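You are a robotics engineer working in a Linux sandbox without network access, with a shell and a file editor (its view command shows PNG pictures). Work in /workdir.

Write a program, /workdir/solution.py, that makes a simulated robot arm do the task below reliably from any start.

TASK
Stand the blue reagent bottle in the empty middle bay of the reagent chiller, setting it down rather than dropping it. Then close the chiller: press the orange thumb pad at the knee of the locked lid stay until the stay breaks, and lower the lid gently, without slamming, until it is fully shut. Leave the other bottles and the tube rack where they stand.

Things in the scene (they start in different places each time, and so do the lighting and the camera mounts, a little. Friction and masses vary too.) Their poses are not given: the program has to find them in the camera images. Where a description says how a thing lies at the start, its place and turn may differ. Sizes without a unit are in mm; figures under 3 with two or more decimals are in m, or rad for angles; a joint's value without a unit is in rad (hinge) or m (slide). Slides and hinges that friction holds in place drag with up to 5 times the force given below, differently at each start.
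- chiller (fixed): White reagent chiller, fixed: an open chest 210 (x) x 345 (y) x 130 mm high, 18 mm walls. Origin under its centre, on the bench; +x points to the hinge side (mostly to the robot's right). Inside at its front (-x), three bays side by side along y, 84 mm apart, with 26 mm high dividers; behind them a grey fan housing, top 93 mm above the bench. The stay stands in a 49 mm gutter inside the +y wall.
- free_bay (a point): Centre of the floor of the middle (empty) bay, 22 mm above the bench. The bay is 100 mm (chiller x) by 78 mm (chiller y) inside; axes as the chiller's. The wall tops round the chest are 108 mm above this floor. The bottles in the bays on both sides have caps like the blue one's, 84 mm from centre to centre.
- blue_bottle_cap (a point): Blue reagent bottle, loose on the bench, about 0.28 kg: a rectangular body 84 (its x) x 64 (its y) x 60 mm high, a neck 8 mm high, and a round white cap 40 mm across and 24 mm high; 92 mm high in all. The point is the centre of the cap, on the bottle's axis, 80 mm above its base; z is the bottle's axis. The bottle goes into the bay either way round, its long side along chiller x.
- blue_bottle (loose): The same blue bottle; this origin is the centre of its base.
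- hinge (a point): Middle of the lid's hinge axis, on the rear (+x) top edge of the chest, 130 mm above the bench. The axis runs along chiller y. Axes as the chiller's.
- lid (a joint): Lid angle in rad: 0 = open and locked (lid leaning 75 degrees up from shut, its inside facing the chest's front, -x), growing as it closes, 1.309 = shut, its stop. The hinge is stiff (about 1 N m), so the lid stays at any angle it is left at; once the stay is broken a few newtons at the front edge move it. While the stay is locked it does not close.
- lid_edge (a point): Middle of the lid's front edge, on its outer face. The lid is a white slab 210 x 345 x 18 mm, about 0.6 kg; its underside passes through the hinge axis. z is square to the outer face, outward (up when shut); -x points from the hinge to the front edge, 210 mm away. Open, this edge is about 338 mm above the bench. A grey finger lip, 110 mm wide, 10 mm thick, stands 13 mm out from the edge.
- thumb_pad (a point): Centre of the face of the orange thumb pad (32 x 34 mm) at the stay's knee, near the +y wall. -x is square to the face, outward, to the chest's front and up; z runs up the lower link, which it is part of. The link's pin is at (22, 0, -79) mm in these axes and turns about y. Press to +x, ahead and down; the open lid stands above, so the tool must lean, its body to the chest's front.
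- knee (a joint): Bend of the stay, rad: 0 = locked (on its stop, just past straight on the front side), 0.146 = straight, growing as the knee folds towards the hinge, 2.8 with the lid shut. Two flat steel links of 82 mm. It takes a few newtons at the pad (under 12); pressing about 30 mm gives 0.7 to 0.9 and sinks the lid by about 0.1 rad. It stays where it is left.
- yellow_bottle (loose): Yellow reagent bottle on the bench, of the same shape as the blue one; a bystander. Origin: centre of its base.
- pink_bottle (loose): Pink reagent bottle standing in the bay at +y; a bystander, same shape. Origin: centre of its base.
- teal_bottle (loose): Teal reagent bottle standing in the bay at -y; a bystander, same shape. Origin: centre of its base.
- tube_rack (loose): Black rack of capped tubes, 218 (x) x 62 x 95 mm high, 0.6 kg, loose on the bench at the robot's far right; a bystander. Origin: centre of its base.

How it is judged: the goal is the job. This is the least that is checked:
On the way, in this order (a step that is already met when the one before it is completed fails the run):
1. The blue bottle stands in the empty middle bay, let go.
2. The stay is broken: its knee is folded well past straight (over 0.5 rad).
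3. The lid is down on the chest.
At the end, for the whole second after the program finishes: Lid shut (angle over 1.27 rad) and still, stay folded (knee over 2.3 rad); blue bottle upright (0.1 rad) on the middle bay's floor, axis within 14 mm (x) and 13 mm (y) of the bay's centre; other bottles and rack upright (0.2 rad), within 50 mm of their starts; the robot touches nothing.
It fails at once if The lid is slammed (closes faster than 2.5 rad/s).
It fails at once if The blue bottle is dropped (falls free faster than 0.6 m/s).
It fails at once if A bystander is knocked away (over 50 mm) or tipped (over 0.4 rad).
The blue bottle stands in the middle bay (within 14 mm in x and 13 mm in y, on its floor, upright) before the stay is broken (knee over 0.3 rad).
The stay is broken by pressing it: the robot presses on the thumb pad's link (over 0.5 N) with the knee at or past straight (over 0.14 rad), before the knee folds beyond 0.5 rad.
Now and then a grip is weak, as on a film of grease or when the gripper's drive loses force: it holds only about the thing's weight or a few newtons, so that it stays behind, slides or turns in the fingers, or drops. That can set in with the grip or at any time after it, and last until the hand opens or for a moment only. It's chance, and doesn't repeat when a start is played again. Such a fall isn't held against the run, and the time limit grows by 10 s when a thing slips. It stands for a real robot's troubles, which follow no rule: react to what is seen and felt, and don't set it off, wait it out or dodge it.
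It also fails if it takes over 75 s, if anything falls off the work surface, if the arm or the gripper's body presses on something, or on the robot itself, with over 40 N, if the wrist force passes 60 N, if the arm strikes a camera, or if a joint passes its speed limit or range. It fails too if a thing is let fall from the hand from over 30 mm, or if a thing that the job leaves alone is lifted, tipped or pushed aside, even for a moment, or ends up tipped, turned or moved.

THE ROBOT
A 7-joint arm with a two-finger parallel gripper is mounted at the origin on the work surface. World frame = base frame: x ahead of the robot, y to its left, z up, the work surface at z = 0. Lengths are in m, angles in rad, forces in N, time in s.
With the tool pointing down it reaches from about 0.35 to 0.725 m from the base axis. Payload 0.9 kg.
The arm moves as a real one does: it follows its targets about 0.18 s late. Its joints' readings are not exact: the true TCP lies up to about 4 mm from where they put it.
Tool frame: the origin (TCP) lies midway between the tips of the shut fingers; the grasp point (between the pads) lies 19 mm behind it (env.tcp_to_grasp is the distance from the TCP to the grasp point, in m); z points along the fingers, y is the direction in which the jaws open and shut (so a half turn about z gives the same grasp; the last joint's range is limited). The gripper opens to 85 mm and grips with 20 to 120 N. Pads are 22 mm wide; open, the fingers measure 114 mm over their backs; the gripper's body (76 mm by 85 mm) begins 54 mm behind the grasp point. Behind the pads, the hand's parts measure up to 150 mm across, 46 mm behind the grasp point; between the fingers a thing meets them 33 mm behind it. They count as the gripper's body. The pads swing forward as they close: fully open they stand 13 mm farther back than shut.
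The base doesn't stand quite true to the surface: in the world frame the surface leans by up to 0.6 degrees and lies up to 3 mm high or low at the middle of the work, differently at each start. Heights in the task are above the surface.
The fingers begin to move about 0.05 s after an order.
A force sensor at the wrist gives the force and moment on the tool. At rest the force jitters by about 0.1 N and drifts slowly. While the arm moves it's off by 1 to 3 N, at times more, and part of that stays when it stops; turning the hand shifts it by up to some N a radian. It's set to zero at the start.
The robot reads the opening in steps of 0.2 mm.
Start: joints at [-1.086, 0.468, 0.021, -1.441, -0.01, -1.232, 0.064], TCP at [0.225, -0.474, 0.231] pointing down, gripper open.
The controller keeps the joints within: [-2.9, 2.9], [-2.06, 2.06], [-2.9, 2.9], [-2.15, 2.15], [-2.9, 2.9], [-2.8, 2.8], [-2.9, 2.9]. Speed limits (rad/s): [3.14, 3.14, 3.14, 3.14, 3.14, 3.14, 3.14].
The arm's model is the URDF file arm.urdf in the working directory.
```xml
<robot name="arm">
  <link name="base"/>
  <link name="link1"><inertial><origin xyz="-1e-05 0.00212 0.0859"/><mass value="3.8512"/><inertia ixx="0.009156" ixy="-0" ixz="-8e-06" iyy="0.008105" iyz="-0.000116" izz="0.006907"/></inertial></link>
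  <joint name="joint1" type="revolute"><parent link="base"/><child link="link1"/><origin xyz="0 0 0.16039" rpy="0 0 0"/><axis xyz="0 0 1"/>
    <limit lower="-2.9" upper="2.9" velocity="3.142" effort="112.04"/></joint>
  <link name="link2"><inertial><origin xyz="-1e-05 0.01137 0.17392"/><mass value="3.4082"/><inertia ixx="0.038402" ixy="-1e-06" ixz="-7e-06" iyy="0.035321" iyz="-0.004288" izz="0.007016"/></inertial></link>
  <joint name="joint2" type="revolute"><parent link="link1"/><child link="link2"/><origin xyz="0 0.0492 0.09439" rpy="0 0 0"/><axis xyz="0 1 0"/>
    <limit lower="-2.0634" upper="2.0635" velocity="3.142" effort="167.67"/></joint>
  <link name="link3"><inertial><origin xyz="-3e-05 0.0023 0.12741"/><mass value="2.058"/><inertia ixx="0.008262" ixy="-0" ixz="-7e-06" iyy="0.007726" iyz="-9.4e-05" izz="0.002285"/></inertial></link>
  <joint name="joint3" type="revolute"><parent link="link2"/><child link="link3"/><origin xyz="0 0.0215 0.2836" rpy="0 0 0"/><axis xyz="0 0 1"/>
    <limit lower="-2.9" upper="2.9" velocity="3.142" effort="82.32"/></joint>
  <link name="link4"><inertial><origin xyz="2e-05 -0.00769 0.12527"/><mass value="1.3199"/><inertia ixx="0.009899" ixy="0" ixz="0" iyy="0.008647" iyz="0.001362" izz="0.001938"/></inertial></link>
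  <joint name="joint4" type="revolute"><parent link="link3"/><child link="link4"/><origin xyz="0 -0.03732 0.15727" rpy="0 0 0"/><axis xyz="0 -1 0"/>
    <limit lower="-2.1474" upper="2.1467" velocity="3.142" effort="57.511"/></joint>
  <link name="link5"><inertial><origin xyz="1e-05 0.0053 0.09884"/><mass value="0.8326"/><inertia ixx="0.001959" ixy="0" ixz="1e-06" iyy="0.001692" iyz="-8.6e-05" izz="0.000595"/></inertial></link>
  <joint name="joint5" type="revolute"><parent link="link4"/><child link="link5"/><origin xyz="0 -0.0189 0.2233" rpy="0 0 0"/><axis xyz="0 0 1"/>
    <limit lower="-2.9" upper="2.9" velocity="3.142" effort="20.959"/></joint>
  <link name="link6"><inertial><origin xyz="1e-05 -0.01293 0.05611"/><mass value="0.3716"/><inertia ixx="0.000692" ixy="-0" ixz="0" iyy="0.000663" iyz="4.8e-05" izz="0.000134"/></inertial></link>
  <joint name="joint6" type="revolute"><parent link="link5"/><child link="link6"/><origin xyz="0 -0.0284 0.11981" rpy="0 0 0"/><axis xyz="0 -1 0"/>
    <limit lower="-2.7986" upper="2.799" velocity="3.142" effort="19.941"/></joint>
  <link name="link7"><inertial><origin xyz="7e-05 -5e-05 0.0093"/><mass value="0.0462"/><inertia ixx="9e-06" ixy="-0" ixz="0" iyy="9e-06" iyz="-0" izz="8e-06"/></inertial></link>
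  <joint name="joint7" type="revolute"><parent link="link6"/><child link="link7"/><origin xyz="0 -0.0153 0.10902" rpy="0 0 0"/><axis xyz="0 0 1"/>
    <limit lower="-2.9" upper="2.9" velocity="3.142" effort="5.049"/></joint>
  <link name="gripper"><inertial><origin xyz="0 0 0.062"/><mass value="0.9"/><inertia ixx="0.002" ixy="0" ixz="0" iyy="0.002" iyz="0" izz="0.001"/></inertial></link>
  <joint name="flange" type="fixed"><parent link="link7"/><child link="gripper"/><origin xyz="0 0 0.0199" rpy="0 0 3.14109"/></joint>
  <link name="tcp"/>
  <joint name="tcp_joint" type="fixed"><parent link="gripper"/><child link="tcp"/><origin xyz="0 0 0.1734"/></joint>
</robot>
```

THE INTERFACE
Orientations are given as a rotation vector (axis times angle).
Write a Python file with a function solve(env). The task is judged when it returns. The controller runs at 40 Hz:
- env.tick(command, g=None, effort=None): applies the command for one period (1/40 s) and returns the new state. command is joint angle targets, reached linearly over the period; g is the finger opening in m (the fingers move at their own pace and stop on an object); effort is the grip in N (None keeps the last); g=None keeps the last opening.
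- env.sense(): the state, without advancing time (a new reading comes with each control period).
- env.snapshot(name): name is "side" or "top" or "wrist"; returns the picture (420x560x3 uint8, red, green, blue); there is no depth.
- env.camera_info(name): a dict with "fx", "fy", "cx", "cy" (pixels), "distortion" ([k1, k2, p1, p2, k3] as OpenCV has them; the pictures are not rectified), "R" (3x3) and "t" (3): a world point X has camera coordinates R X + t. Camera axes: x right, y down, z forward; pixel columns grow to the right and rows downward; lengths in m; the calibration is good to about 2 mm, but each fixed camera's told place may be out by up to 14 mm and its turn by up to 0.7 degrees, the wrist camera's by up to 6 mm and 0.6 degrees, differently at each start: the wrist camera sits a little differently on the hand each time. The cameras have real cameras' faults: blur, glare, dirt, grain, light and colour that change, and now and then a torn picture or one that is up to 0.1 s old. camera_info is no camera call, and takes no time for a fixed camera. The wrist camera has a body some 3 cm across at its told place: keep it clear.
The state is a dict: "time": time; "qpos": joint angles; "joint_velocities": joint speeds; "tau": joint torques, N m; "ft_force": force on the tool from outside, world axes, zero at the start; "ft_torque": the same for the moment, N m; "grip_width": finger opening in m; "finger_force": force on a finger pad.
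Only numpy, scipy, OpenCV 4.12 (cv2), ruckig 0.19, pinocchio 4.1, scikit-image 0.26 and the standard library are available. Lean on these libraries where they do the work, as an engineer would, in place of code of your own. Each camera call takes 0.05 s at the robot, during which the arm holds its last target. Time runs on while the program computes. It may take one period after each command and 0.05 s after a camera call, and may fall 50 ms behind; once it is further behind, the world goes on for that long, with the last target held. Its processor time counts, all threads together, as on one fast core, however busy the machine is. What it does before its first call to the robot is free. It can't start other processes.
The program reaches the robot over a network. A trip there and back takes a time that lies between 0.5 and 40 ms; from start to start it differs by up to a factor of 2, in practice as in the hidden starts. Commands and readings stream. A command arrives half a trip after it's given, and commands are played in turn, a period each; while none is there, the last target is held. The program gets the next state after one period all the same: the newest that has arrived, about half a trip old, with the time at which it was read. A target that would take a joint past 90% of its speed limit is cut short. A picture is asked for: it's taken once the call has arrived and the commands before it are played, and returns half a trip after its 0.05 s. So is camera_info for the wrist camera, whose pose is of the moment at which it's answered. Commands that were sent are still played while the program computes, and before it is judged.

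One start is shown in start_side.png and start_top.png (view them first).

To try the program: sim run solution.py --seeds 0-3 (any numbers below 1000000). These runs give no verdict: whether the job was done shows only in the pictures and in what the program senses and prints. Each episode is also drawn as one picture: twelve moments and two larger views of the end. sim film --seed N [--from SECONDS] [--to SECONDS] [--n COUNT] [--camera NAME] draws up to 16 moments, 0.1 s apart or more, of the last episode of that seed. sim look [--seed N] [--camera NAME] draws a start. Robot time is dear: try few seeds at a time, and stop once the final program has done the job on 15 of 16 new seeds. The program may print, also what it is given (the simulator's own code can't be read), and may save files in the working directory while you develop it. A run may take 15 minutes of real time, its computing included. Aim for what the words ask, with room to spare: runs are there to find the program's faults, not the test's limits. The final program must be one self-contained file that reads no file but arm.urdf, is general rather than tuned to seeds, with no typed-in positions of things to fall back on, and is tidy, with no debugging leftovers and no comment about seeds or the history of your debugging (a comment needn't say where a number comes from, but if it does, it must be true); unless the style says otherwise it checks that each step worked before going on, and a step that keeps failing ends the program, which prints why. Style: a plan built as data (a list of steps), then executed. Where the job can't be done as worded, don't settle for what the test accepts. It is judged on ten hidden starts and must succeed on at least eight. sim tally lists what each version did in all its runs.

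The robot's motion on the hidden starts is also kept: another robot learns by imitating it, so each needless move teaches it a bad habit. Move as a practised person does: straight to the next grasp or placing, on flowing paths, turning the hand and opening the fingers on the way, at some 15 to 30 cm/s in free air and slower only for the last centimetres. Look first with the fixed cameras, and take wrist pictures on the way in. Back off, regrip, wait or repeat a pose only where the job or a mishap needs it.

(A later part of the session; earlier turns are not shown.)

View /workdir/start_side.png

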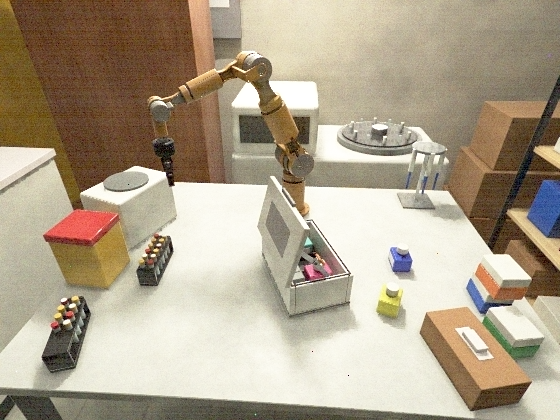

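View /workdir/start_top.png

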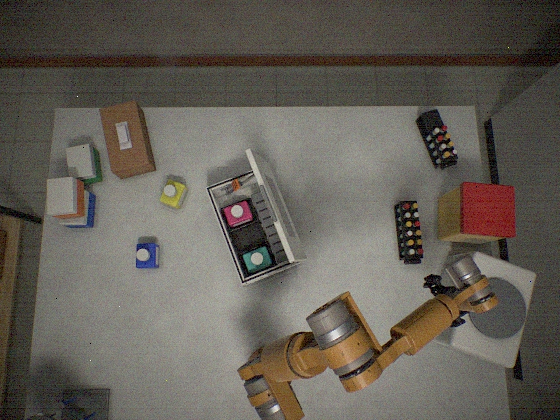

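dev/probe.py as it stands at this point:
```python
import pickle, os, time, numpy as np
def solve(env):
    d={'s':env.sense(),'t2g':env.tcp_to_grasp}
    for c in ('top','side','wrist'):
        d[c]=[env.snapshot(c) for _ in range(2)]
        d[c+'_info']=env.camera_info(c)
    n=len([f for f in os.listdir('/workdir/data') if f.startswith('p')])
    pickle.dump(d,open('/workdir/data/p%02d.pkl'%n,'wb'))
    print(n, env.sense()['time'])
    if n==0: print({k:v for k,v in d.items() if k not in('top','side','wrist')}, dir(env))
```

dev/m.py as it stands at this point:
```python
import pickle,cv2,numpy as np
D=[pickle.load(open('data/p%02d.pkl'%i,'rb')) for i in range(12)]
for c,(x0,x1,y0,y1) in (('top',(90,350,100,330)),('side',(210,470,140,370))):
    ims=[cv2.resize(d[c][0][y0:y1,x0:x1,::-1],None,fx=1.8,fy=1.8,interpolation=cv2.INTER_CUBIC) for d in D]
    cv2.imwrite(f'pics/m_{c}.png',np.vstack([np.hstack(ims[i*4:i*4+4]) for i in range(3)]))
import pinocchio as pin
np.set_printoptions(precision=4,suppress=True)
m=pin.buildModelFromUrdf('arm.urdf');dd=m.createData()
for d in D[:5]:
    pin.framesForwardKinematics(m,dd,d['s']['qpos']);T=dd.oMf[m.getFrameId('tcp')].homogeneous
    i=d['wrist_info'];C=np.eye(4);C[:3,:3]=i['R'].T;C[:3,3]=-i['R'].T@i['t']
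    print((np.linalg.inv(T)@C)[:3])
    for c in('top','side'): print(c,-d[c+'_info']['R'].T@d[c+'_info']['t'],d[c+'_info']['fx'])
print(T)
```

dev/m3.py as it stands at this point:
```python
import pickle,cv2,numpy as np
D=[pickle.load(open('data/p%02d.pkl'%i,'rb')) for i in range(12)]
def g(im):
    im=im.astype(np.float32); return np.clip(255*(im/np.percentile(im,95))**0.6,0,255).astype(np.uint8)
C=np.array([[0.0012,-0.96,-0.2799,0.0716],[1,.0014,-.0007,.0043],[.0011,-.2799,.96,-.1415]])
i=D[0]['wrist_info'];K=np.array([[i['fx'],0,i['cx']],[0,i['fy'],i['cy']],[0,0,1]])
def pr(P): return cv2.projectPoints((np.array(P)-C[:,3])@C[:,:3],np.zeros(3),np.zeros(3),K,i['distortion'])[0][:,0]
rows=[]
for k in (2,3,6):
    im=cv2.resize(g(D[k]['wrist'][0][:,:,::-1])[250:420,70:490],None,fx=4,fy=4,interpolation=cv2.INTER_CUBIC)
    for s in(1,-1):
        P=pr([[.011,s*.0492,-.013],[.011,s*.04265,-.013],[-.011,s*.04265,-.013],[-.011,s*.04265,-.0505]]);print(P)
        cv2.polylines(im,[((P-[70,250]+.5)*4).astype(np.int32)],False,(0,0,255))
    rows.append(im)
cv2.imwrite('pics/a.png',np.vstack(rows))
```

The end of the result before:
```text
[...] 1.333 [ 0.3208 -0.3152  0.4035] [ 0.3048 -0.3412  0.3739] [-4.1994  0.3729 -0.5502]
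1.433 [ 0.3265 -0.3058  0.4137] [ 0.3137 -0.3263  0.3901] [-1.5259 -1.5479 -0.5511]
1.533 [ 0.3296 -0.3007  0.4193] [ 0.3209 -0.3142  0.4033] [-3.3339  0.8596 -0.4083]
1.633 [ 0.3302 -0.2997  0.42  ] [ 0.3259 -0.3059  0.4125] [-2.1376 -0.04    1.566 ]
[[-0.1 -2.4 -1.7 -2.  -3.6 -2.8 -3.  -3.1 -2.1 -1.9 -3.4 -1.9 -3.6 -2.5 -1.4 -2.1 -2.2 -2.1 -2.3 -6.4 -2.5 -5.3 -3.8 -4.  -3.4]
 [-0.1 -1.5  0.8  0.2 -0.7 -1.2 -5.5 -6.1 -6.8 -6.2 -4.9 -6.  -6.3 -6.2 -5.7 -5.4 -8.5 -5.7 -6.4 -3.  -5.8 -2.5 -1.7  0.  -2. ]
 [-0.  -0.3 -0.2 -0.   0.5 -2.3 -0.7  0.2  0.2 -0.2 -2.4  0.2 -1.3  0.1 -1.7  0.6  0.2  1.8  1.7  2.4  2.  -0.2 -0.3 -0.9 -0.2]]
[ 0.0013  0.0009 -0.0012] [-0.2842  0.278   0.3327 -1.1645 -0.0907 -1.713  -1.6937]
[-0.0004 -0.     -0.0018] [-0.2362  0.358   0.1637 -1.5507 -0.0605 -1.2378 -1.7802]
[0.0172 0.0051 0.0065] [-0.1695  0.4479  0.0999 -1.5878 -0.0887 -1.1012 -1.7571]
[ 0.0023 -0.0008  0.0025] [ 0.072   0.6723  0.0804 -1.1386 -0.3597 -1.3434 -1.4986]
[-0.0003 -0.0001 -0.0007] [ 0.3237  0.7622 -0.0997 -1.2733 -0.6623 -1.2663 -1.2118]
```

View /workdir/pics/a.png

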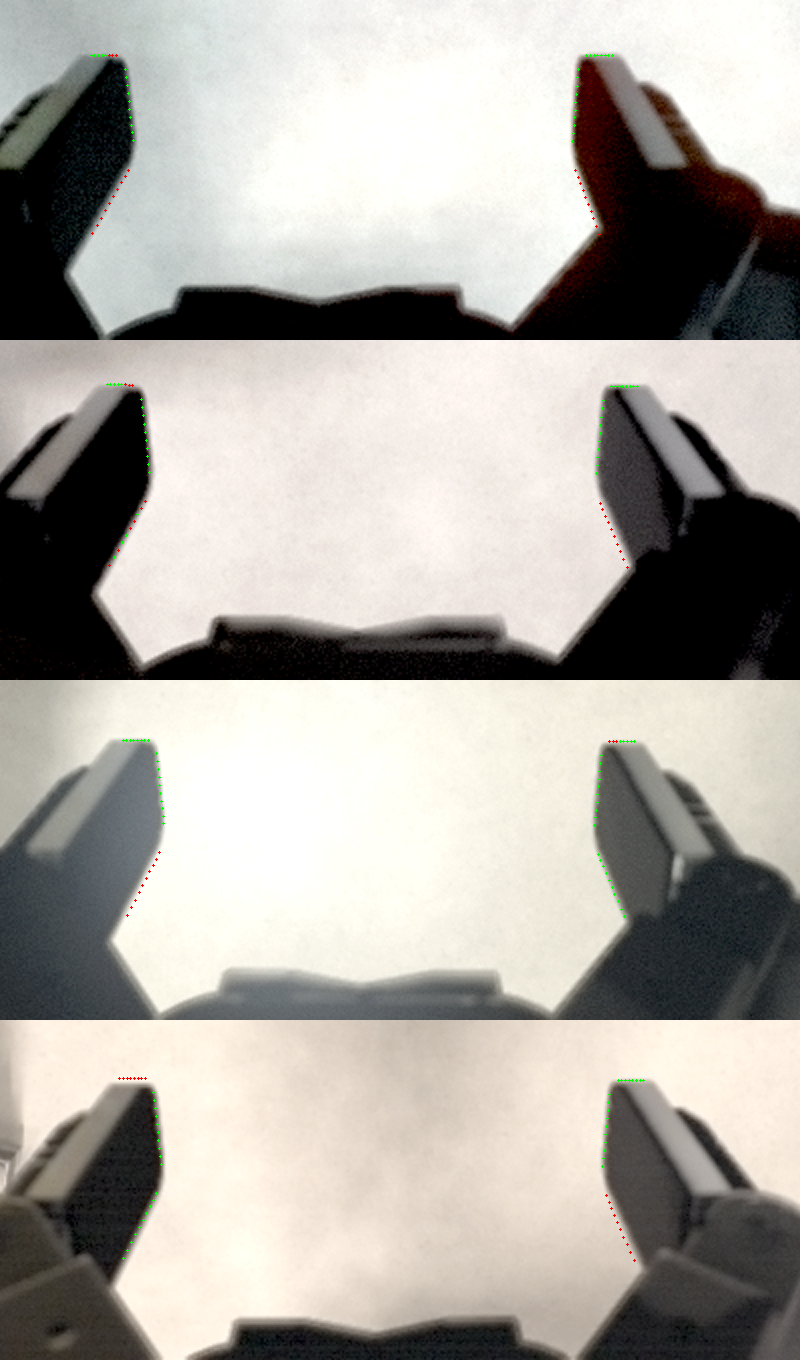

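```bash
cd /workdir; cat > solution.py <<'E'
"""Stand the blue bottle in the chiller's middle bay, break the lid stay and shut the lid.

The job is the list PLAN at the end of this file. Things are found by fitting their outlines to
the pictures: roughly with the top camera, then finely with the wrist camera on the way in.

A thing's pose is (x, y, z, yaw). A hand pose is (x, y, z, yaw, lean): yaw is the heading of the
tool's x axis, which carries the camera, and lean tips the hand's body over to that side.
"""
from collections import deque, namedtuple

import cv2
import numpy as np
import pinocchio as pin

PERIOD = 1 / 40
EXPOSURE_AGE = 0.05           # a picture is this old when the camera call returns
TIME_LIMIT = 72.0
TRIES = 4

# Speeds (m/s, rad/s) and forces (N).
FAST, NEAR, CAREFUL, TOUCH = 0.27, 0.15, 0.06, 0.018
TURN = 1.3
GRIP_FORCE, BUMP_FORCE, PUSH_FORCE = 70.0, 25.0, 45.0

# The hand.
OPEN, CLEAR_OF_CAP = 0.085, 0.060
TIP_HALF_WIDTH = 0.011

# The bottle, in its own frame.
BODY = np.array([0.084, 0.064, 0.060])
CAP_RADIUS, CAP_BOTTOM, CAP_TOP = 0.020, 0.068, 0.092
GRIP_HEIGHT = 0.067           # TCP above the bottle's base

# The chiller, in its own frame.
WALL_TOP = 0.130
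SEAL_X, SEAL_Y, SEAL_HALF_WIDTH = 0.096, 0.1635, 0.0028     # black seal along the wall tops
BAY = np.array([-0.029, -0.0235, 0.022])
BAY_PITCH = 0.084
STAY_PIN = np.array([-0.043, 0.129, 0.107])
STAY_SLANT = 0.67             # locked lower link, from upright towards the hinge
PAD_FROM_PIN = np.array([-0.022, 0.0, 0.079])
HINGE = np.array([0.105, 0.0, 0.130])
LID_OPEN, LID_THICKNESS = 1.309, 0.018
LID_TOP = np.array([0.055, 0.0, 0.352])                     # highest point of the open lid

PRESS_LEAN, PRESS_TURN = 0.70, 0.44     # the hand's lean, and how far it turns the lower link
BROKEN_TURN = 0.32                      # lower link's turn with the knee safely folded
PUSH_RADIUS = 0.186                     # from the hinge to where the fingertips push the lid


class Mishap(Exception):
    """A step did not work."""


# ---------------------------------------------------------------- geometry

def transform(rotvec=(0, 0, 0), shift=(0, 0, 0)):
    T = np.eye(4)
    T[:3, :3], T[:3, 3] = pin.exp3(np.array(rotvec, float)), shift
    return T


def frame(pose):
    return transform((0, 0, pose[3]), pose[:3])


def apply(T, points):
    return np.asarray(points) @ T[:3, :3].T + T[:3, 3]


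def wrap(angle, period=2 * np.pi):
    return (angle + period / 2) % period - period / 2


def hand_frame(pose):
    return frame(pose) @ transform((0, pose[4], 0)) @ np.diag([1.0, -1, -1, 1])


def pad_frame(turn):
    """The thumb pad in the chiller's frame, with the lower link turned from its locked place."""
    return transform((0, STAY_SLANT + turn, 0), STAY_PIN) @ transform(shift=PAD_FROM_PIN)


def lid_frame(opening):
    return transform((0, opening, 0), HINGE)


# ---------------------------------------------------------------- outlines
# An outline is an array of edge samples: (point, tangent, direction in which the shade falls).

def edge(a, b, outward, count):
    a, b = np.array(a, float), np.array(b, float)
    rows = np.empty((count, 3, 3))
    rows[:, 0] = a + (np.arange(count)[:, None] + 0.5) / count * (b - a)
    rows[:, 1], rows[:, 2] = (b - a) / np.linalg.norm(b - a), outward
    return rows


def seal_outline():
    """Both borders of the seal on the front and side walls."""
    parts = []
    for border in (1, -1):
        x, y = SEAL_X + border * SEAL_HALF_WIDTH, SEAL_Y + border * SEAL_HALF_WIDTH
        parts.append(edge((-x, -0.155, WALL_TOP), (-x, 0.155, WALL_TOP), (-border, 0, 0), 24))
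        parts += [edge((-0.09, s * y, WALL_TOP), (0.03, s * y, WALL_TOP), (0, s * border, 0), 12)
                  for s in (1, -1)]
    return np.concatenate(parts)


def finger_outline(opening):
    """The pads of the fully open hand, in the tool frame."""
    x, y, z = 0.0105, opening / 2, -0.013
    return np.concatenate([part for s in (1, -1) for part in (
        edge((x, s * (y + 0.002), z), (x, s * (y + 0.0065), z), (1, 0, 0), 8),
        edge((0.008, s * y, z), (-0.008, s * y, z), (0, -s, 0), 10),
        edge((-x, s * y, z - 0.003), (-x, s * y, z - 0.021), (0, -s, 0), 8))])


def pad_outline():
    return np.concatenate([part for s in (1, -1) for part in (
        edge((0, s * 0.016, -0.013), (0, s * 0.016, 0.013), (0, s, 0), 8),
        edge((0, -0.012, s * 0.017), (0, 0.012, s * 0.017), (0, 0, s), 8))])


def bottle_outline(eye):
    """Where the blue ends, seen from the point `eye` of the bottle's frame."""
    half, centre, axes = BODY / 2, np.array([0, 0, BODY[2] / 2]), np.eye(3)
    parts = []
    for i, j in ((2, 0), (2, 1), (0, 1)):
        along = axes[3 - i - j] * (half[3 - i - j] - 0.007)
        for n, m in ((s * axes[i], t * axes[j]) for s in (1, -1) for t in (1, -1)):
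            middle = centre + (n + m) * half
            sight = (eye - middle) / np.linalg.norm(eye - middle)
            # A face seen at a grazing angle mirrors the room and loses its colour.
            if (n @ sight > 0.27) != (m @ sight > 0.27):
                parts.append(edge(middle - along, middle + along, m if n @ sight > m @ sight else n, 10))
    angle = np.linspace(0, 2 * np.pi, 32, endpoint=False)
    radial = np.c_[np.cos(angle), np.sin(angle), 0 * angle]
    rim = CAP_RADIUS * radial
    rim[:, 2] = np.where(radial @ eye > CAP_RADIUS, CAP_BOTTOM, CAP_TOP)
    behind = rim + (rim - eye) * ((rim[:, 2:] - BODY[2]) / np.maximum(eye[2] - rim[:, 2:], 1e-3))
    on_blue = (np.abs(behind[:, :2]) < half[:2] - 0.004).all(1)
    parts.append(np.stack([rim, np.cross(radial, axes[2]), -radial], 1)[on_blue])
    return np.concatenate(parts)


SEAL, PAD = seal_outline(), pad_outline()


# ---------------------------------------------------------------- vision

class View:
    """A white-balanced picture and the pose of the camera that took it."""

    def __init__(self, image, info, pose):
        self.pose = pose
        self.focal = np.array([info["fx"], info["fy"]])
        self.centre = np.array([info["cx"], info["cy"]])
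        self.distortion = np.array(info["distortion"], float)
        rgb = cv2.GaussianBlur(image.astype(np.float32), (0, 0), 0.7)
        few = rgb[::8, ::8].reshape(-1, 3)
        bright = few[np.argsort(few.sum(1))][len(few) * 6 // 10:len(few) * 9 // 10]
        self.rgb = [c / w for c, w in zip(cv2.split(rgb), np.median(bright, 0) + 1)]
        self.shades = {}

    def shade(self, name):
        """How strongly each pixel shows the named colour."""
        if name not in self.shades:
            r, g, b = self.rgb
            if name == "dark":
                self.shades[name] = -np.minimum((r + g + b) / 3, 1.3)
            else:
                excess = {"blue": lambda: b - np.maximum(r, g),
                          "teal": lambda: np.minimum(g, b) - r,
                          "pink": lambda: np.minimum(r - g, 3 * (b - g)),
                          "orange": lambda: np.minimum(r - g, 3 * (g - b))}[name]()
                self.shades[name] = np.maximum(excess, 0) / (np.maximum(np.maximum(r, g), b) + 0.3)
        return self.shades[name]

    def sample(self, name, pixels):
        return cv2.remap(self.shade(name), pixels.astype(np.float32), None, cv2.INTER_LINEAR,
                         borderMode=cv2.BORDER_REPLICATE)

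    def project(self, points):
        p = (points - self.pose[:3, 3]) @ self.pose[:3, :3]
        xy = p[..., :2] / np.maximum(p[..., 2:], 0.01)
        r2 = np.minimum(xy[..., :1] ** 2 + xy[..., 1:] ** 2, 1.5)
        k1, k2, _, _, k3 = self.distortion
        return xy * (1 + r2 * (k1 + r2 * (k2 + r2 * k3))) * self.focal + self.centre

    def eye(self, T):
        """The camera's place in the frame T."""
        return (self.pose[:3, 3] - T[:3, 3]) @ T[:3, :3]

    def blobs(self, name, height):
        """Centres, at the given height, of the bottle-sized patches of a colour within reach."""
        mask = cv2.morphologyEx((self.shade(name) > 0.09).astype(np.uint8), cv2.MORPH_OPEN, np.ones((2, 2)))
        _, _, stats, centres = cv2.connectedComponentsWithStats(mask)
        found = []
        for i in 1 + np.argsort(-stats[1:, cv2.CC_STAT_AREA])[:8]:
            xy = cv2.undistortPoints(((centres[i] - self.centre) / self.focal)[None, None], np.eye(3),
                                     self.distortion)
            ray = self.pose[:3, :3] @ np.append(xy, 1)
            depth = (height - self.pose[2, 3]) / min(ray[2], -1e-3)
            point = self.pose[:3, 3] + depth * ray
            area = stats[i, cv2.CC_STAT_AREA] * depth ** 2 / self.focal.prod()
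            if 0.0008 < area < 0.014 and 0.2 < np.hypot(*point[:2]) < 0.8:
                found.append(point)
        return found

    def trace(self, outline, T):
        """Pixels and unit normals of an outline placed at T."""
        p = outline[:, 0]
        uv, along, out = self.project(apply(T, [p, p + 1e-3 * outline[:, 1], p + 1e-3 * outline[:, 2]]))
        normal = (along - uv)[:, ::-1] * (1, -1)
        normal *= (np.sign((normal * (out - uv)).sum(1)) / (np.linalg.norm(normal, axis=1) + 1e-9))[:, None]
        return uv, normal

    def search(self, name, outline, T, span, step=0.003):
        """Slide an outline about in x and y; returns the best contrast and its shift."""
        count = round(span / step)
        shifts = step * np.mgrid[-count:count + 1, -count:count + 1, 0:1].reshape(3, -1).T
        points = apply(T, outline[:, 0])
        gap = max(1.3, 0.8 * step * self.focal[0] / np.linalg.norm(points.mean(0) - self.pose[:3, 3]))
        across = gap * self.trace(outline, T)[1]
        uv = self.project(points + shifts[:, None])
        score = np.clip(self.sample(name, uv - across) - self.sample(name, uv + across), -0.3, 0.3).mean(1)
        return score.max(), shifts[score.argmax()]

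    def fit(self, name, outline, place, start, sigma, reaches=(5, 3, 2), prior=None):
        """Robustly fit the parameters of place(parameters) so that the outline lies on the edges.

        Returns the parameters and, for each sample of the outline, whether it found its edge.
        """
        x, sigma = np.array(start, float), np.array(sigma)
        prior = x.copy() if prior is None else prior
        rows = np.arange(len(outline))
        for reach in reaches:
            uv, normal = self.trace(outline, place(x))
            s = np.arange(-reach - 1, reach + 1.1, 0.5)
            profile = self.sample(name, uv[:, None] + s[:, None] * normal[:, None])
            fall = profile[:, :-4] - profile[:, 4:]
            k = np.clip(fall.argmax(1), 1, fall.shape[1] - 2)
            a, b, c = (fall[rows, k + j] for j in (-1, 0, 1))
            offset = s[k + 2] + np.clip(0.25 * (a - c) / np.minimum(a - 2 * b + c, -1e-6), -0.5, 0.5)
            inside = (uv > 3).all(1) & (uv < np.array(self.rgb[0].shape[::-1]) - 4).all(1)
            found = inside & (b > 0.03) & (b >= a) & (b >= c)
            J = np.stack([((self.project(apply(place(x + d), outline[:, 0])) - uv) * normal).sum(1) / 0.01
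                          for d in np.diag(0.01 * sigma)], 1)
            step = np.zeros(len(x))
            for scale in np.geomspace(reach, 1.5, 5):
                weight = 0.5 * found / (1 + ((offset - J @ step) / scale) ** 2) ** 2
                step = np.linalg.solve(J.T @ (weight[:, None] * J) + np.eye(len(x)),
                                       J.T @ (weight * offset) + (prior - x) / sigma)
            x += step * sigma
        return x, found & (np.abs(offset - J @ step) < 2.0)


def fit_mount(view, opening):
    """The wrist camera's true pose on the hand, from where it sees the open fingers.

    The view is posed in the tool frame as told. Returns None if the fingers are not clear.
    """
    def error(x):
        return view.pose @ transform(x[3:], x[:3]) @ np.linalg.inv(view.pose)

    outline = finger_outline(opening)
    shift = view.search("dark", outline, np.eye(4), 0.008, 0.001)[1]
    start = np.r_[shift @ view.pose[:3, :3], 0, 0, 0]
    x, found = view.fit("dark", outline, error, start, [0.003] * 3 + [0.004] * 3, prior=np.zeros(6))
    return np.linalg.inv(error(x)) @ view.pose if found.mean() > 0.6 else None


def fit_bottle(view, guess, span, turns=(0,), height_sigma=0.01):
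    """Pose of the upright blue bottle near a guess, or None."""
    options = []
    for turn in turns:
        pose = guess + (0, 0, 0, turn)
        score, shift = view.search("blue", bottle_outline(view.eye(frame(pose))), frame(pose), span)
        options.append((score, pose + np.append(shift, 0)))
    pose = max(options, key=lambda option: option[0])[1]
    outline = bottle_outline(view.eye(frame(pose)))
    pose, found = view.fit("blue", outline, frame, pose, (0.01, 0.01, height_sigma, 0.2), (6, 4, 2))
    return pose if found.mean() > 0.55 else None


def find_bottle(view, height=0.0):
    """Pose of the upright blue bottle anywhere in the picture, or None."""
    for point in view.blobs("blue", height + 0.05):
        pose = fit_bottle(view, np.r_[point[:2], height, 0], 0.018, np.arange(12) * np.pi / 12, 1e-4)
        if pose is not None:
            return pose
    return None


def fit_chiller(view, guess, span, turns=(0,), height_sigma=0.01, reaches=(5, 3, 2)):
    """Pose of the chiller near a guess, or None unless its front and both sides are seen."""
    options = []
    for turn in turns:
        pose = guess + (0, 0, 0, turn)
        score, shift = view.search("dark", SEAL[::2], frame(pose), span)
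        options.append((score, pose + np.append(shift, 0)))
    pose = max(options, key=lambda option: option[0])[1]
    pose, found = view.fit("dark", SEAL, frame, pose, (0.01, 0.01, height_sigma, 0.05), reaches)
    y = SEAL[:, 0, 1]
    walls = (np.abs(y) < 0.156, y > 0.156, y < -0.156)
    return pose if all(found[wall].mean() > 0.3 for wall in walls) else None


def find_chiller(view):
    """Pose of the chiller, starting from the pink and teal bottles in it, or None."""
    height = BAY[2] + BODY[2]
    for pink in view.blobs("pink", height):
        for teal in view.blobs("teal", height):
            across = pink - teal
            if abs(np.linalg.norm(across) - 2 * BAY_PITCH) < 0.035:
                yaw = np.arctan2(-across[0], across[1])
                origin = apply(frame(np.append((pink + teal) / 2, yaw)), -BAY)
                pose = fit_chiller(view, np.r_[origin[:2], 0, yaw], 0.021, np.linspace(-0.18, 0.18, 13),
                                   1e-4, (2, 2, 2))
                if pose is not None:
                    return pose
    return None


def fit_stay(view, chiller):
    """How far the stay's lower link is turned from locked, or None if the pad is not seen."""
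    def place(x):
        return frame(chiller) @ transform(shift=(0, x[1], 0)) @ pad_frame(x[0])

    turn = max(np.arange(-0.08, 0.8, 0.04), key=lambda a: view.search("orange", PAD, place((a, 0)), 0.003)[0])
    x, found = view.fit("orange", PAD, place, (turn, 0), (0.1, 0.005), (8, 5, 3))
    return x[0] if found.mean() > 0.35 else None


# ---------------------------------------------------------------- motion

class Arm:
    """Runs the hand along straight legs, whose corners and ends a short filter rounds off."""

    WINDOW = np.hanning(22)[1:-1] / np.hanning(22).sum()

    def __init__(self):
        self.model = pin.buildModelFromUrdf("arm.urdf")
        self.data = self.model.createData()
        self.tcp = self.model.getFrameId("tcp")

    def connect(self, env):
        self.env = env
        self.states = deque([env.sense()], maxlen=40)
        self.q = np.array(self.state["qpos"])
        T = self.forward(self.q)
        self.goal = np.r_[T[:3, 3], np.arctan2(T[1, 0], T[0, 0]), 0]
        self.recent = deque([self.goal] * len(self.WINDOW), maxlen=len(self.WINDOW))
        self.opening = OPEN
        self.carrying = False

    @property
    def state(self):
        return self.states[-1]

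    @property
    def position(self):
        return self.forward(self.state["qpos"])[:3, 3]

    def force(self, count=2):
        return np.mean([state["ft_force"] for state in list(self.states)[-count:]], 0)

    def forward(self, q):
        pin.framesForwardKinematics(self.model, self.data, np.asarray(q))
        return self.data.oMf[self.tcp].homogeneous

    def inverse(self, pose):
        """Joint angles for a hand pose next to the last one; the elbow drifts to upright."""
        target, q = hand_frame(pose), self.q.copy()
        drift = np.zeros(7)
        drift[2] = -0.01 * q[2] * min(1.0, np.abs(pose - self.recent[0]).max() / 0.02)
        for _ in range(3):
            T = self.forward(q)
            error = np.r_[target[:3, 3] - T[:3, 3], pin.log3(target[:3, :3] @ T[:3, :3].T)]
            J = pin.computeFrameJacobian(self.model, self.data, q, self.tcp, pin.LOCAL_WORLD_ALIGNED)
            q += drift + J.T @ np.linalg.solve(J @ J.T + 1e-4 * np.eye(6), error - J @ drift)
            drift[2] = 0
        q = np.clip(q, self.model.lowerPositionLimit + 0.04, self.model.upperPositionLimit - 0.04)
        return self.q + np.clip(q - self.q, -2.3 * PERIOD, 2.3 * PERIOD)

    def tick(self, limit=BUMP_FORCE):
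        self.recent.append(self.goal)
        self.q = self.inverse(self.WINDOW @ np.array(self.recent))
        self.states.append(self.env.tick(self.q, self.opening, GRIP_FORCE))
        if np.linalg.norm(self.force()) > limit:
            self.halt()
            raise Mishap("the hand met more force than it should")
        if self.carrying and self.state["grip_width"] < 1.5 * CAP_RADIUS:
            self.carrying = False
            raise Mishap("the bottle slipped out of the fingers")

    def move(self, goal, speed, until=None, limit=BUMP_FORCE):
        """Run a leg, without stopping at its end. Halts and returns True once until() holds."""
        start, change = self.goal, np.asarray(goal) - self.goal
        duration = max(np.linalg.norm(change[:3]) / speed, np.abs(change[3:]).max() / TURN)
        count = max(1, round(duration / PERIOD))
        for i in range(1, count + 1):
            self.goal = start + change * i / count
            self.tick(limit)
            if until and until():
                self.halt()
                return True
        return False

    def rise(self, height, speed=FAST, limit=BUMP_FORCE):
        self.move(np.r_[self.goal[:2], max(height, self.goal[2]), self.goal[3:]], speed, limit=limit)

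    def wait(self, seconds, until=None, limit=BUMP_FORCE):
        for _ in range(round(seconds / PERIOD)):
            self.tick(limit)
            if until and until():
                return True
        return False

    def halt(self):
        """Stop where the hand is now, dropping the way that it lags behind its targets."""
        self.goal = np.r_[self.position, (self.WINDOW @ np.array(self.recent))[3:]]
        self.recent.extend([self.goal] * len(self.WINDOW))

    def picture(self):
        """A wrist picture and the hand's pose when it was taken."""
        image = self.env.snapshot("wrist")
        self.states.append(self.env.sense())
        times = [state["time"] for state in self.states]
        joints = np.array([state["qpos"] for state in self.states])
        return image, self.forward([np.interp(times[-1] - EXPOSURE_AGE, times, q) for q in joints.T])


def camera_pose(info):
    T = np.eye(4)
    T[:3, :3], T[:3, 3] = info["R"], info["t"]
    return np.linalg.inv(T)


# ---------------------------------------------------------------- the steps

class Job:
    """What is known about the scene, and the steps that act on it."""

    def __init__(self, env):
        self.env, self.arm = env, Arm()
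        self.arm.connect(env)
        self.chiller = self.bottle = None
        self.held = None          # the bottle's pose relative to the upright hand
        self.lens = env.camera_info("wrist")
        self.mount = np.linalg.inv(self.arm.forward(self.arm.state["qpos"])) @ camera_pose(self.lens)
        self.chiller_is_rough = True

    def fixed_view(self, name):
        info = self.env.camera_info(name)
        return View(self.env.snapshot(name), info, camera_pose(info))

    def look(self, measure, what=None, tries=3):
        """Take wrist pictures until measure(view, hand) gives a result; fail if `what` is named."""
        for _ in range(tries):
            image, hand = self.arm.picture()
            result = measure(View(image, self.lens, hand @ self.mount), hand)
            if result is not None:
                return result
            self.arm.wait(0.1)
        if what:
            raise Mishap(f"the wrist camera does not see {what}")
        return None

    def at_chiller(self, point, lean=0.0):
        """Hand pose at a point of the chiller's frame, with the camera to the chest's front."""
        return np.r_[apply(frame(self.chiller), point), wrap(self.chiller[3] + np.pi), lean]

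    def in_chiller(self, point):
        return apply(np.linalg.inv(frame(self.chiller)), point)

    def at_bottle(self, height):
        """Hand pose over the bottle, with the jaws across its short side."""
        bearing = np.arctan2(self.bottle[1], self.bottle[0])
        handy = np.clip(wrap(self.chiller[3] + np.pi), bearing - 1.0, bearing + 1.0)
        return np.r_[self.bottle[:3] + (0, 0, height), handy + wrap(self.bottle[3] - handy, np.pi), 0]

    def at_bay(self, height):
        """Hand pose that holds the bottle's base at a height over the bay's floor."""
        pose = self.at_chiller(BAY + (0, 0, height))
        pose[3] -= self.held[3]
        pose[:3] = apply(frame(pose), -self.held[:3])
        return pose

    def survey(self):
        view = self.fixed_view("top")
        self.chiller, self.bottle = find_chiller(view), find_bottle(view)
        if self.chiller is None or self.bottle is None:
            raise Mishap("the top camera does not show both the chiller and the blue bottle")
        mount = fit_mount(View(self.env.snapshot("wrist"), self.lens, self.mount), self.arm.state["grip_width"])
        if mount is None:
            raise Mishap("the wrist camera does not show the fingers")
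        self.mount = mount

    def cross_lid(self):
        """Head for the bottle, high enough to pass over the open lid."""
        start, end = self.arm.goal, self.at_bottle(0.21)
        x0, x1 = self.in_chiller(start[:3])[0], self.in_chiller(end[:3])[0]
        for side in (0.07, -0.07):
            via = start + (end - start) * np.clip((LID_TOP[0] + side - x0) / (x1 - x0), 0, 1)
            via[2] = LID_TOP[2] + 0.04
            self.arm.move(via, FAST)

    def reach_bottle(self):
        """Come down over the cap, correcting the aim with two pictures on the way."""
        arm, heights = self.arm, []
        arm.opening = OPEN
        arm.move(self.at_bottle(0.22), FAST)
        for height, span in ((0.165, 0.036), (0.115, 0.015)):
            arm.move(self.at_bottle(height), NEAR)
            seen = self.look(lambda view, _: fit_bottle(view, self.bottle, span), "the blue bottle")
            heights.append(seen[2])
            if self.chiller_is_rough:     # the top camera is out by much the same for both
                self.chiller[:2] += seen[:2] - self.bottle[:2]
            self.bottle = np.r_[seen[:2], max(heights), seen[3]]   # a late picture reads too low
        arm.opening = CLEAR_OF_CAP
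        arm.move(self.at_bottle(GRIP_HEIGHT + 0.012), NEAR)
        arm.move(self.at_bottle(GRIP_HEIGHT), CAREFUL)

    def grip_bottle(self):
        arm = self.arm
        arm.wait(0.4)
        arm.opening = 0.0
        arm.wait(1.2, lambda: arm.state["finger_force"] > 15
                 and abs(arm.state["grip_width"] - arm.states[-3]["grip_width"]) < 0.0005)
        if abs(arm.state["grip_width"] - 2 * CAP_RADIUS) > 0.005:
            raise Mishap("the fingers did not close on the cap")
        arm.carrying = True
        self.held = np.array([0, 0, -GRIP_HEIGHT, 0.0])

    def carry_bottle(self):
        """Lift the bottle clear, bring it over the bay, and line it up on the way down."""
        def measure(view, hand, span):
            chiller = fit_chiller(view, self.chiller, span, (-0.02, 0, 0.02))
            view.pose = np.diag([1.0, -1, -1, 1]) @ self.mount
            held = fit_bottle(view, self.held, 0.006)
            return None if chiller is None or held is None else (chiller, held)

        arm, heights = self.arm, []
        arm.rise(WALL_TOP + GRIP_HEIGHT + 0.035)
        arm.move(self.at_bay(0.195), FAST)
        for height, span in ((0.150, 0.024), (0.125, 0.012)):
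            arm.move(self.at_bay(height), 0.8 * NEAR)
            seen, self.held = self.look(lambda view, hand: measure(view, hand, span), "both bottle and chiller")
            heights.append(seen[2])
            self.chiller, self.chiller_is_rough = np.r_[seen[:2], max(heights), seen[3]], False

    def set_bottle_down(self):
        """Lower the bottle until the bay's floor is felt."""
        arm = self.arm
        free = arm.force(12)[2]
        arm.move(self.at_bay(0.105), NEAR)
        touched = (arm.move(self.at_bay(0.030), NEAR, lambda: arm.force()[2] > free + 12)
                   or arm.move(self.at_bay(0.006), CAREFUL, lambda: arm.force()[2] > free + 8)
                   or arm.move(self.at_bay(-0.022), TOUCH, lambda: arm.force()[2] > free + 6))
        gap = arm.position[2] - self.at_bay(0)[2]
        if not touched or gap > 0.010:
            raise Mishap(f"the bottle did not meet the bay's floor ({gap * 1000:.0f} mm off)")

    def let_go(self):
        """Open the fingers, draw up, and see that the bottle stands in the bay."""
        arm = self.arm
        arm.carrying, arm.opening = False, CLEAR_OF_CAP
        if not arm.wait(1.0, lambda: arm.state["grip_width"] > 2 * CAP_RADIUS + 0.008):
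            raise Mishap("the fingers did not open")
        self.bottle = self.at_chiller(BAY)[:4]
        arm.rise(0.20, 0.2)
        self.bottle = self.look(lambda view, _: fit_bottle(view, self.bottle, 0.012), "the bottle in its bay")
        if np.abs(self.in_chiller(self.bottle[:3]) - BAY)[:2].max() > 0.011:
            raise Mishap("the bottle stands off the bay's centre")

    def at_pad(self, turn, back=0.0):
        return self.at_chiller(apply(pad_frame(turn), (-back, 0, -0.002)), PRESS_LEAN)

    def break_stay(self):
        """Press the pad along its arc with the shut fingers, and see that it stays folded."""
        arm = self.arm
        arm.opening = 0.0
        arm.move(self.at_pad(0, 0.065), FAST)
        arm.move(self.at_pad(0, 0.012), NEAR)
        for turn in np.linspace(0, PRESS_TURN, 4):
            arm.move(self.at_pad(turn), CAREFUL, limit=PUSH_FORCE)
        arm.wait(0.3, limit=PUSH_FORCE)
        arm.move(self.at_pad(PRESS_TURN, 0.07), NEAR, limit=PUSH_FORCE)
        arm.move(self.at_chiller((-0.035, STAY_PIN[1] - 0.02, 0.25), PRESS_LEAN - 0.1), NEAR)
        turn = self.look(lambda view, _: fit_stay(view, self.chiller), "the thumb pad")
        if turn < BROKEN_TURN:
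            raise Mishap(f"the stay is not broken (its link turned {turn:.2f} rad)")

    def at_lid(self, opening, y, clearance=0.0):
        """Upright hand pose whose leading fingertip edge is on the lid's outer face."""
        point = apply(lid_frame(opening), (-PUSH_RADIUS, y, LID_THICKNESS + clearance))
        return self.at_chiller(point + (TIP_HALF_WIDTH, 0, 0))

    def shut_lid(self):
        """Reach over the lid and draw it down along its arc until its stop is felt."""
        arm = self.arm
        # Push in the middle, or nearer the base if the middle is too long a stretch.
        y = -np.clip(np.hypot(*self.at_lid(LID_OPEN, 0)[:2]) - 0.52, 0, 0.10)
        arm.move(self.at_chiller((-0.02, y + 0.03, LID_TOP[2] + 0.02), 0.1), FAST)
        arm.move(self.at_chiller((LID_TOP[0] + 0.015, y, LID_TOP[2] + 0.035)), 0.2)
        arm.move(self.at_lid(LID_OPEN, y, 0.02), NEAR)
        for opening in np.linspace(LID_OPEN - 0.08, 0.15, 14):
            arm.move(self.at_lid(opening, y), 0.09 if opening > 1.0 else NEAR, limit=PUSH_FORCE)
        arm.move(self.at_lid(0.04, y), CAREFUL, limit=PUSH_FORCE)
        arm.move(self.at_lid(0.0, y), TOUCH, limit=PUSH_FORCE)
        drag = arm.force(6)[2]
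        touched = arm.move(self.at_lid(0.0, y, -0.022), TOUCH, lambda: arm.force()[2] > drag + 8, PUSH_FORCE)
        gap = arm.position[2] - self.at_lid(0.0, y)[2]
        if not touched or gap > 0.006:
            raise Mishap(f"the lid did not meet its stop ({gap * 1000:.0f} mm off)")

    def withdraw(self):
        self.arm.rise(self.arm.goal[2] + 0.06, NEAR, PUSH_FORCE)
        self.arm.wait(0.7)

    # Each remedy puts the hand in a safe place and names the step to go on from.

    def look_again(self):
        self.arm.wait(0.2)
        return "survey the bench"

    def regain_bottle(self):
        arm = self.arm
        if arm.carrying:
            return "carry the bottle"
        arm.opening = CLEAR_OF_CAP
        arm.wait(0.3, limit=PUSH_FORCE)
        arm.rise(0.24, limit=PUSH_FORCE)
        arm.opening = OPEN
        arm.wait(0.6)
        self.chiller_is_rough = False
        self.bottle = self.look(lambda view, _: find_bottle(view), "the blue bottle")
        return "reach the bottle"

    def back_off_stay(self):
        self.arm.move(self.at_pad(0, 0.065), NEAR, limit=60)
        return "break the stay"

    def back_off_lid(self):
        raise Mishap("no")


Step = namedtuple("Step", "name action remedy")

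PLAN = [
    Step("survey the bench", Job.survey, Job.look_again),
    Step("cross the lid", Job.cross_lid, None),
    Step("reach the bottle", Job.reach_bottle, Job.regain_bottle),
    Step("grip the bottle", Job.grip_bottle, Job.regain_bottle),
    Step("carry the bottle", Job.carry_bottle, Job.regain_bottle),
    Step("set the bottle down", Job.set_bottle_down, Job.regain_bottle),
    Step("let go", Job.let_go, Job.regain_bottle),
    Step("break the stay", Job.break_stay, Job.back_off_stay),
    Step("shut the lid", Job.shut_lid, Job.back_off_lid),
    Step("withdraw", Job.withdraw, None),
]


def solve(env):
    cv2.setNumThreads(1)
    job = Job(env)
    names = [step.name for step in PLAN]
    failures = dict.fromkeys(names, 0)
    index = 0
    while index < len(PLAN):
        step = PLAN[index]
        try:
            step.action(job)
            index += 1
        except Mishap as mishap:
            print(f"{job.arm.state['time']:.1f} s, {step.name}: {mishap}")
            failures[step.name] += 1
            try:
                if step.remedy is None or failures[step.name] >= TRIES:
                    raise Mishap("this step keeps failing")
                index = names.index(step.remedy(job))
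            except Mishap as reason:
                print(f"Giving up at '{step.name}': {reason}")
                return
    print(f"Done in {job.arm.state['time']:.1f} s: the bottle is in its bay and the lid is shut.")
E
cat > dev/lib.py <<'E'
import sys,pickle,time,glob;sys.path.insert(0,'/workdir')
import solution as S
from solution import *
np.set_printoptions(precision=4,suppress=True,linewidth=170)
FITS=[]
_fit=View.fit
def fit(self,name,outline,place,*a,**k):
    x,f=_fit(self,name,outline,place,*a,**k);FITS.append((self,name,self.trace(outline,place(x))[0],f,x));return x,f
View.fit=fit
def draw(im,fits,k=2):
    im=im[:,:,::-1].astype(np.float32);im=np.clip(255*(im/np.percentile(im,95))**.7,0,255).astype(np.uint8)
    im=cv2.resize(im,None,fx=k,fy=k,interpolation=cv2.INTER_CUBIC)
    for uv,f in fits:
        for p,o in zip(uv,f): cv2.circle(im,tuple(np.clip((p+.5)*k,-99,9999).astype(int)),1,(0,255,0) if o else(0,0,255),-1)
    return im
def grid(ims,n,fn):
    ims=list(ims)
    while len(ims)%n: ims.append(ims[0]*0)
    cv2.imwrite(fn,np.vstack([np.hstack(ims[i:i+n]) for i in range(0,len(ims),n)]))
E
cat > dev/t1.py <<'E'
from lib import *
cv2.setNumThreads(1);ims=[]
for i in range(12):
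    d=pickle.load(open('data/p%02d.pkl'%i,'rb'))
    for k in (1,0):
        FITS.clear();t=time.time();v=View(d['top'][k],d['top_info'],camera_pose(d['top_info']));c=find_chiller(v);b=find_bottle(v);t=time.time()-t
        F=[(f[2],f[3]) for f in FITS]
        A=Arm();M=np.linalg.inv(A.forward(d['s']['qpos']))@camera_pose(d['wrist_info']);m=fit_mount(View(d['wrist'][k],d['wrist_info'],M),.0853)
        print(i,c,b,(m-M)[:3,3],[round(f[3].mean(),2).item() for f in FITS],round(t,3))
    ims.append(draw(d['top'][0],F)[240:620,260:740])
grid(ims,4,'pics/a.png')
E
python dev/t1.py
```

View /workdir/pics/a.png

```text
0 [ 0.5602  0.05   -0.     -1.0195] [ 0.5461  0.3431 -0.      0.5903] [0.0025 0.0047 0.0001] [0.99, 1.0, 1.0] 0.044
0 [ 0.5602  0.05   -0.     -1.0195] [ 0.5461  0.3431 -0.      0.5899] [0.0025 0.0047 0.0001] [0.99, 1.0, 1.0] 0.032
1 [ 0.5541 -0.0278  0.     -1.1669] [ 0.4968  0.2686 -0.      0.8408] [-0.0002  0.0006  0.0019] [1.0, 0.9, 1.0] 0.031
1 [ 0.5541 -0.0278  0.     -1.1671] [ 0.4967  0.2686 -0.      0.839 ] [-0.0002  0.0006  0.0019] [1.0, 0.89, 1.0] 0.031
2 [ 0.5436 -0.0896  0.     -1.366 ] [ 0.5521  0.4132 -0.      1.3645] [ 0.0047  0.     -0.0017] [1.0, 1.0, 1.0] 0.03
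2 [ 0.5436 -0.0896  0.     -1.3658] [ 0.5521  0.4133 -0.      1.3759] [ 0.0047  0.     -0.0017] [1.0, 1.0, 1.0] 0.029
3 [ 0.5109 -0.1208  0.     -1.4024] [0.5294 0.3619 0.     0.0291] [ 0.003  -0.001   0.0015] [1.0, 0.81, 1.0] 0.031
3 [ 0.5109 -0.1208  0.     -1.4026] [ 0.5294  0.362  -0.      0.0307] [ 0.003  -0.001   0.0015] [1.0, 0.81, 1.0] 0.03
4 [ 0.5496 -0.155  -0.     -1.3772] [ 0.3749  0.3251 -0.      0.8578] [-0.0008  0.0008 -0.0051] [0.99, 0.86, 1.0] 0.029
4 [ 0.5496 -0.155  -0.     -1.3772] [ 0.3749  0.3251 -0.      0.8617] [-0.0009  0.0008 -0.0051] [0.99, 0.88, 1.0] 0.027
5 [ 0.5204 -0.0196  0.     -1.2454] [ 0.5531  0.3068 -0.      2.2902] [ 0.0004 -0.0009  0.0033] [1.0, 0.91, 1.0] 0.03
5 [ 0.5204 -0.0196  0.     -1.2453] [ 0.5534  0.3071 -0.      2.3009] [ 0.0004 -0.0009  0.0032] [1.0, 0.89, 1.0] 0.028
6 [ 0.5564 -0.0706 -0.     -1.2961] [ 0.4716  0.3512 -0.      0.4501] [-0.0041 -0.0005 -0.003 ] [1.0, 0.94, 1.0] 0.03
6 [ 0.5564 -0.0706 -0.     -1.296 ] [ 0.4715  0.3512 -0.      0.4504] [-0.0041 -0.0005 -0.003 ] [1.0, 0.96, 1.0] 0.027
7 [ 0.4761 -0.0763  0.     -1.3032] [ 0.4415  0.2984 -0.      1.5824] [0.0004 0.0024 0.0006] [1.0, 0.94, 1.0] 0.031
7 [ 0.4761 -0.0763  0.     -1.3032] [ 0.4416  0.2984 -0.      1.5816] [0.0004 0.0024 0.0007] [1.0, 0.94, 1.0] 0.029
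8 [ 0.5851  0.0486  0.     -1.0907] [ 0.3739  0.1945 -0.      1.9114] [0.0017 0.0029 0.0005] [1.0, 1.0, 1.0] 0.028
8 [ 0.5851  0.0486  0.     -1.0906] [ 0.3739  0.1945 -0.      1.9105] [0.0016 0.0029 0.0005] [1.0, 1.0, 1.0] 0.026
9 [ 0.5716 -0.0398  0.     -1.0945] [ 0.4998  0.2884 -0.      0.9315] [ 0.0004 -0.0015  0.0004] [1.0, 1.0, 1.0] 0.03
9 [ 0.5716 -0.0398  0.     -1.0942] [ 0.4999  0.2883 -0.      0.9345] [ 0.0004 -0.0015  0.0004] [1.0, 0.99, 1.0] 0.028
10 [ 0.4816 -0.21   -0.     -1.3471] [ 0.4962  0.2366 -0.      1.7462] [ 0.0035  0.0044 -0.0034] [1.0, 1.0, 0.87] 0.029
10 [ 0.4816 -0.21   -0.     -1.3471] [ 0.4962  0.2366 -0.      1.7463] [ 0.0035  0.0044 -0.0034] [1.0, 1.0, 0.88] 0.026
11 [ 0.4299 -0.1268 -0.     -1.3848] [ 0.3493  0.283  -0.      2.0678] [ 0.0049 -0.0008 -0.0024] [1.0, 0.22, 1.0, 1.0] 0.04
11 [ 0.4299 -0.1268 -0.     -1.3852] [ 0.3495  0.2831 -0.      2.0673] [ 0.0048 -0.0008 -0.0024] [1.0, 0.14, 1.0, 1.0] 0.037
```

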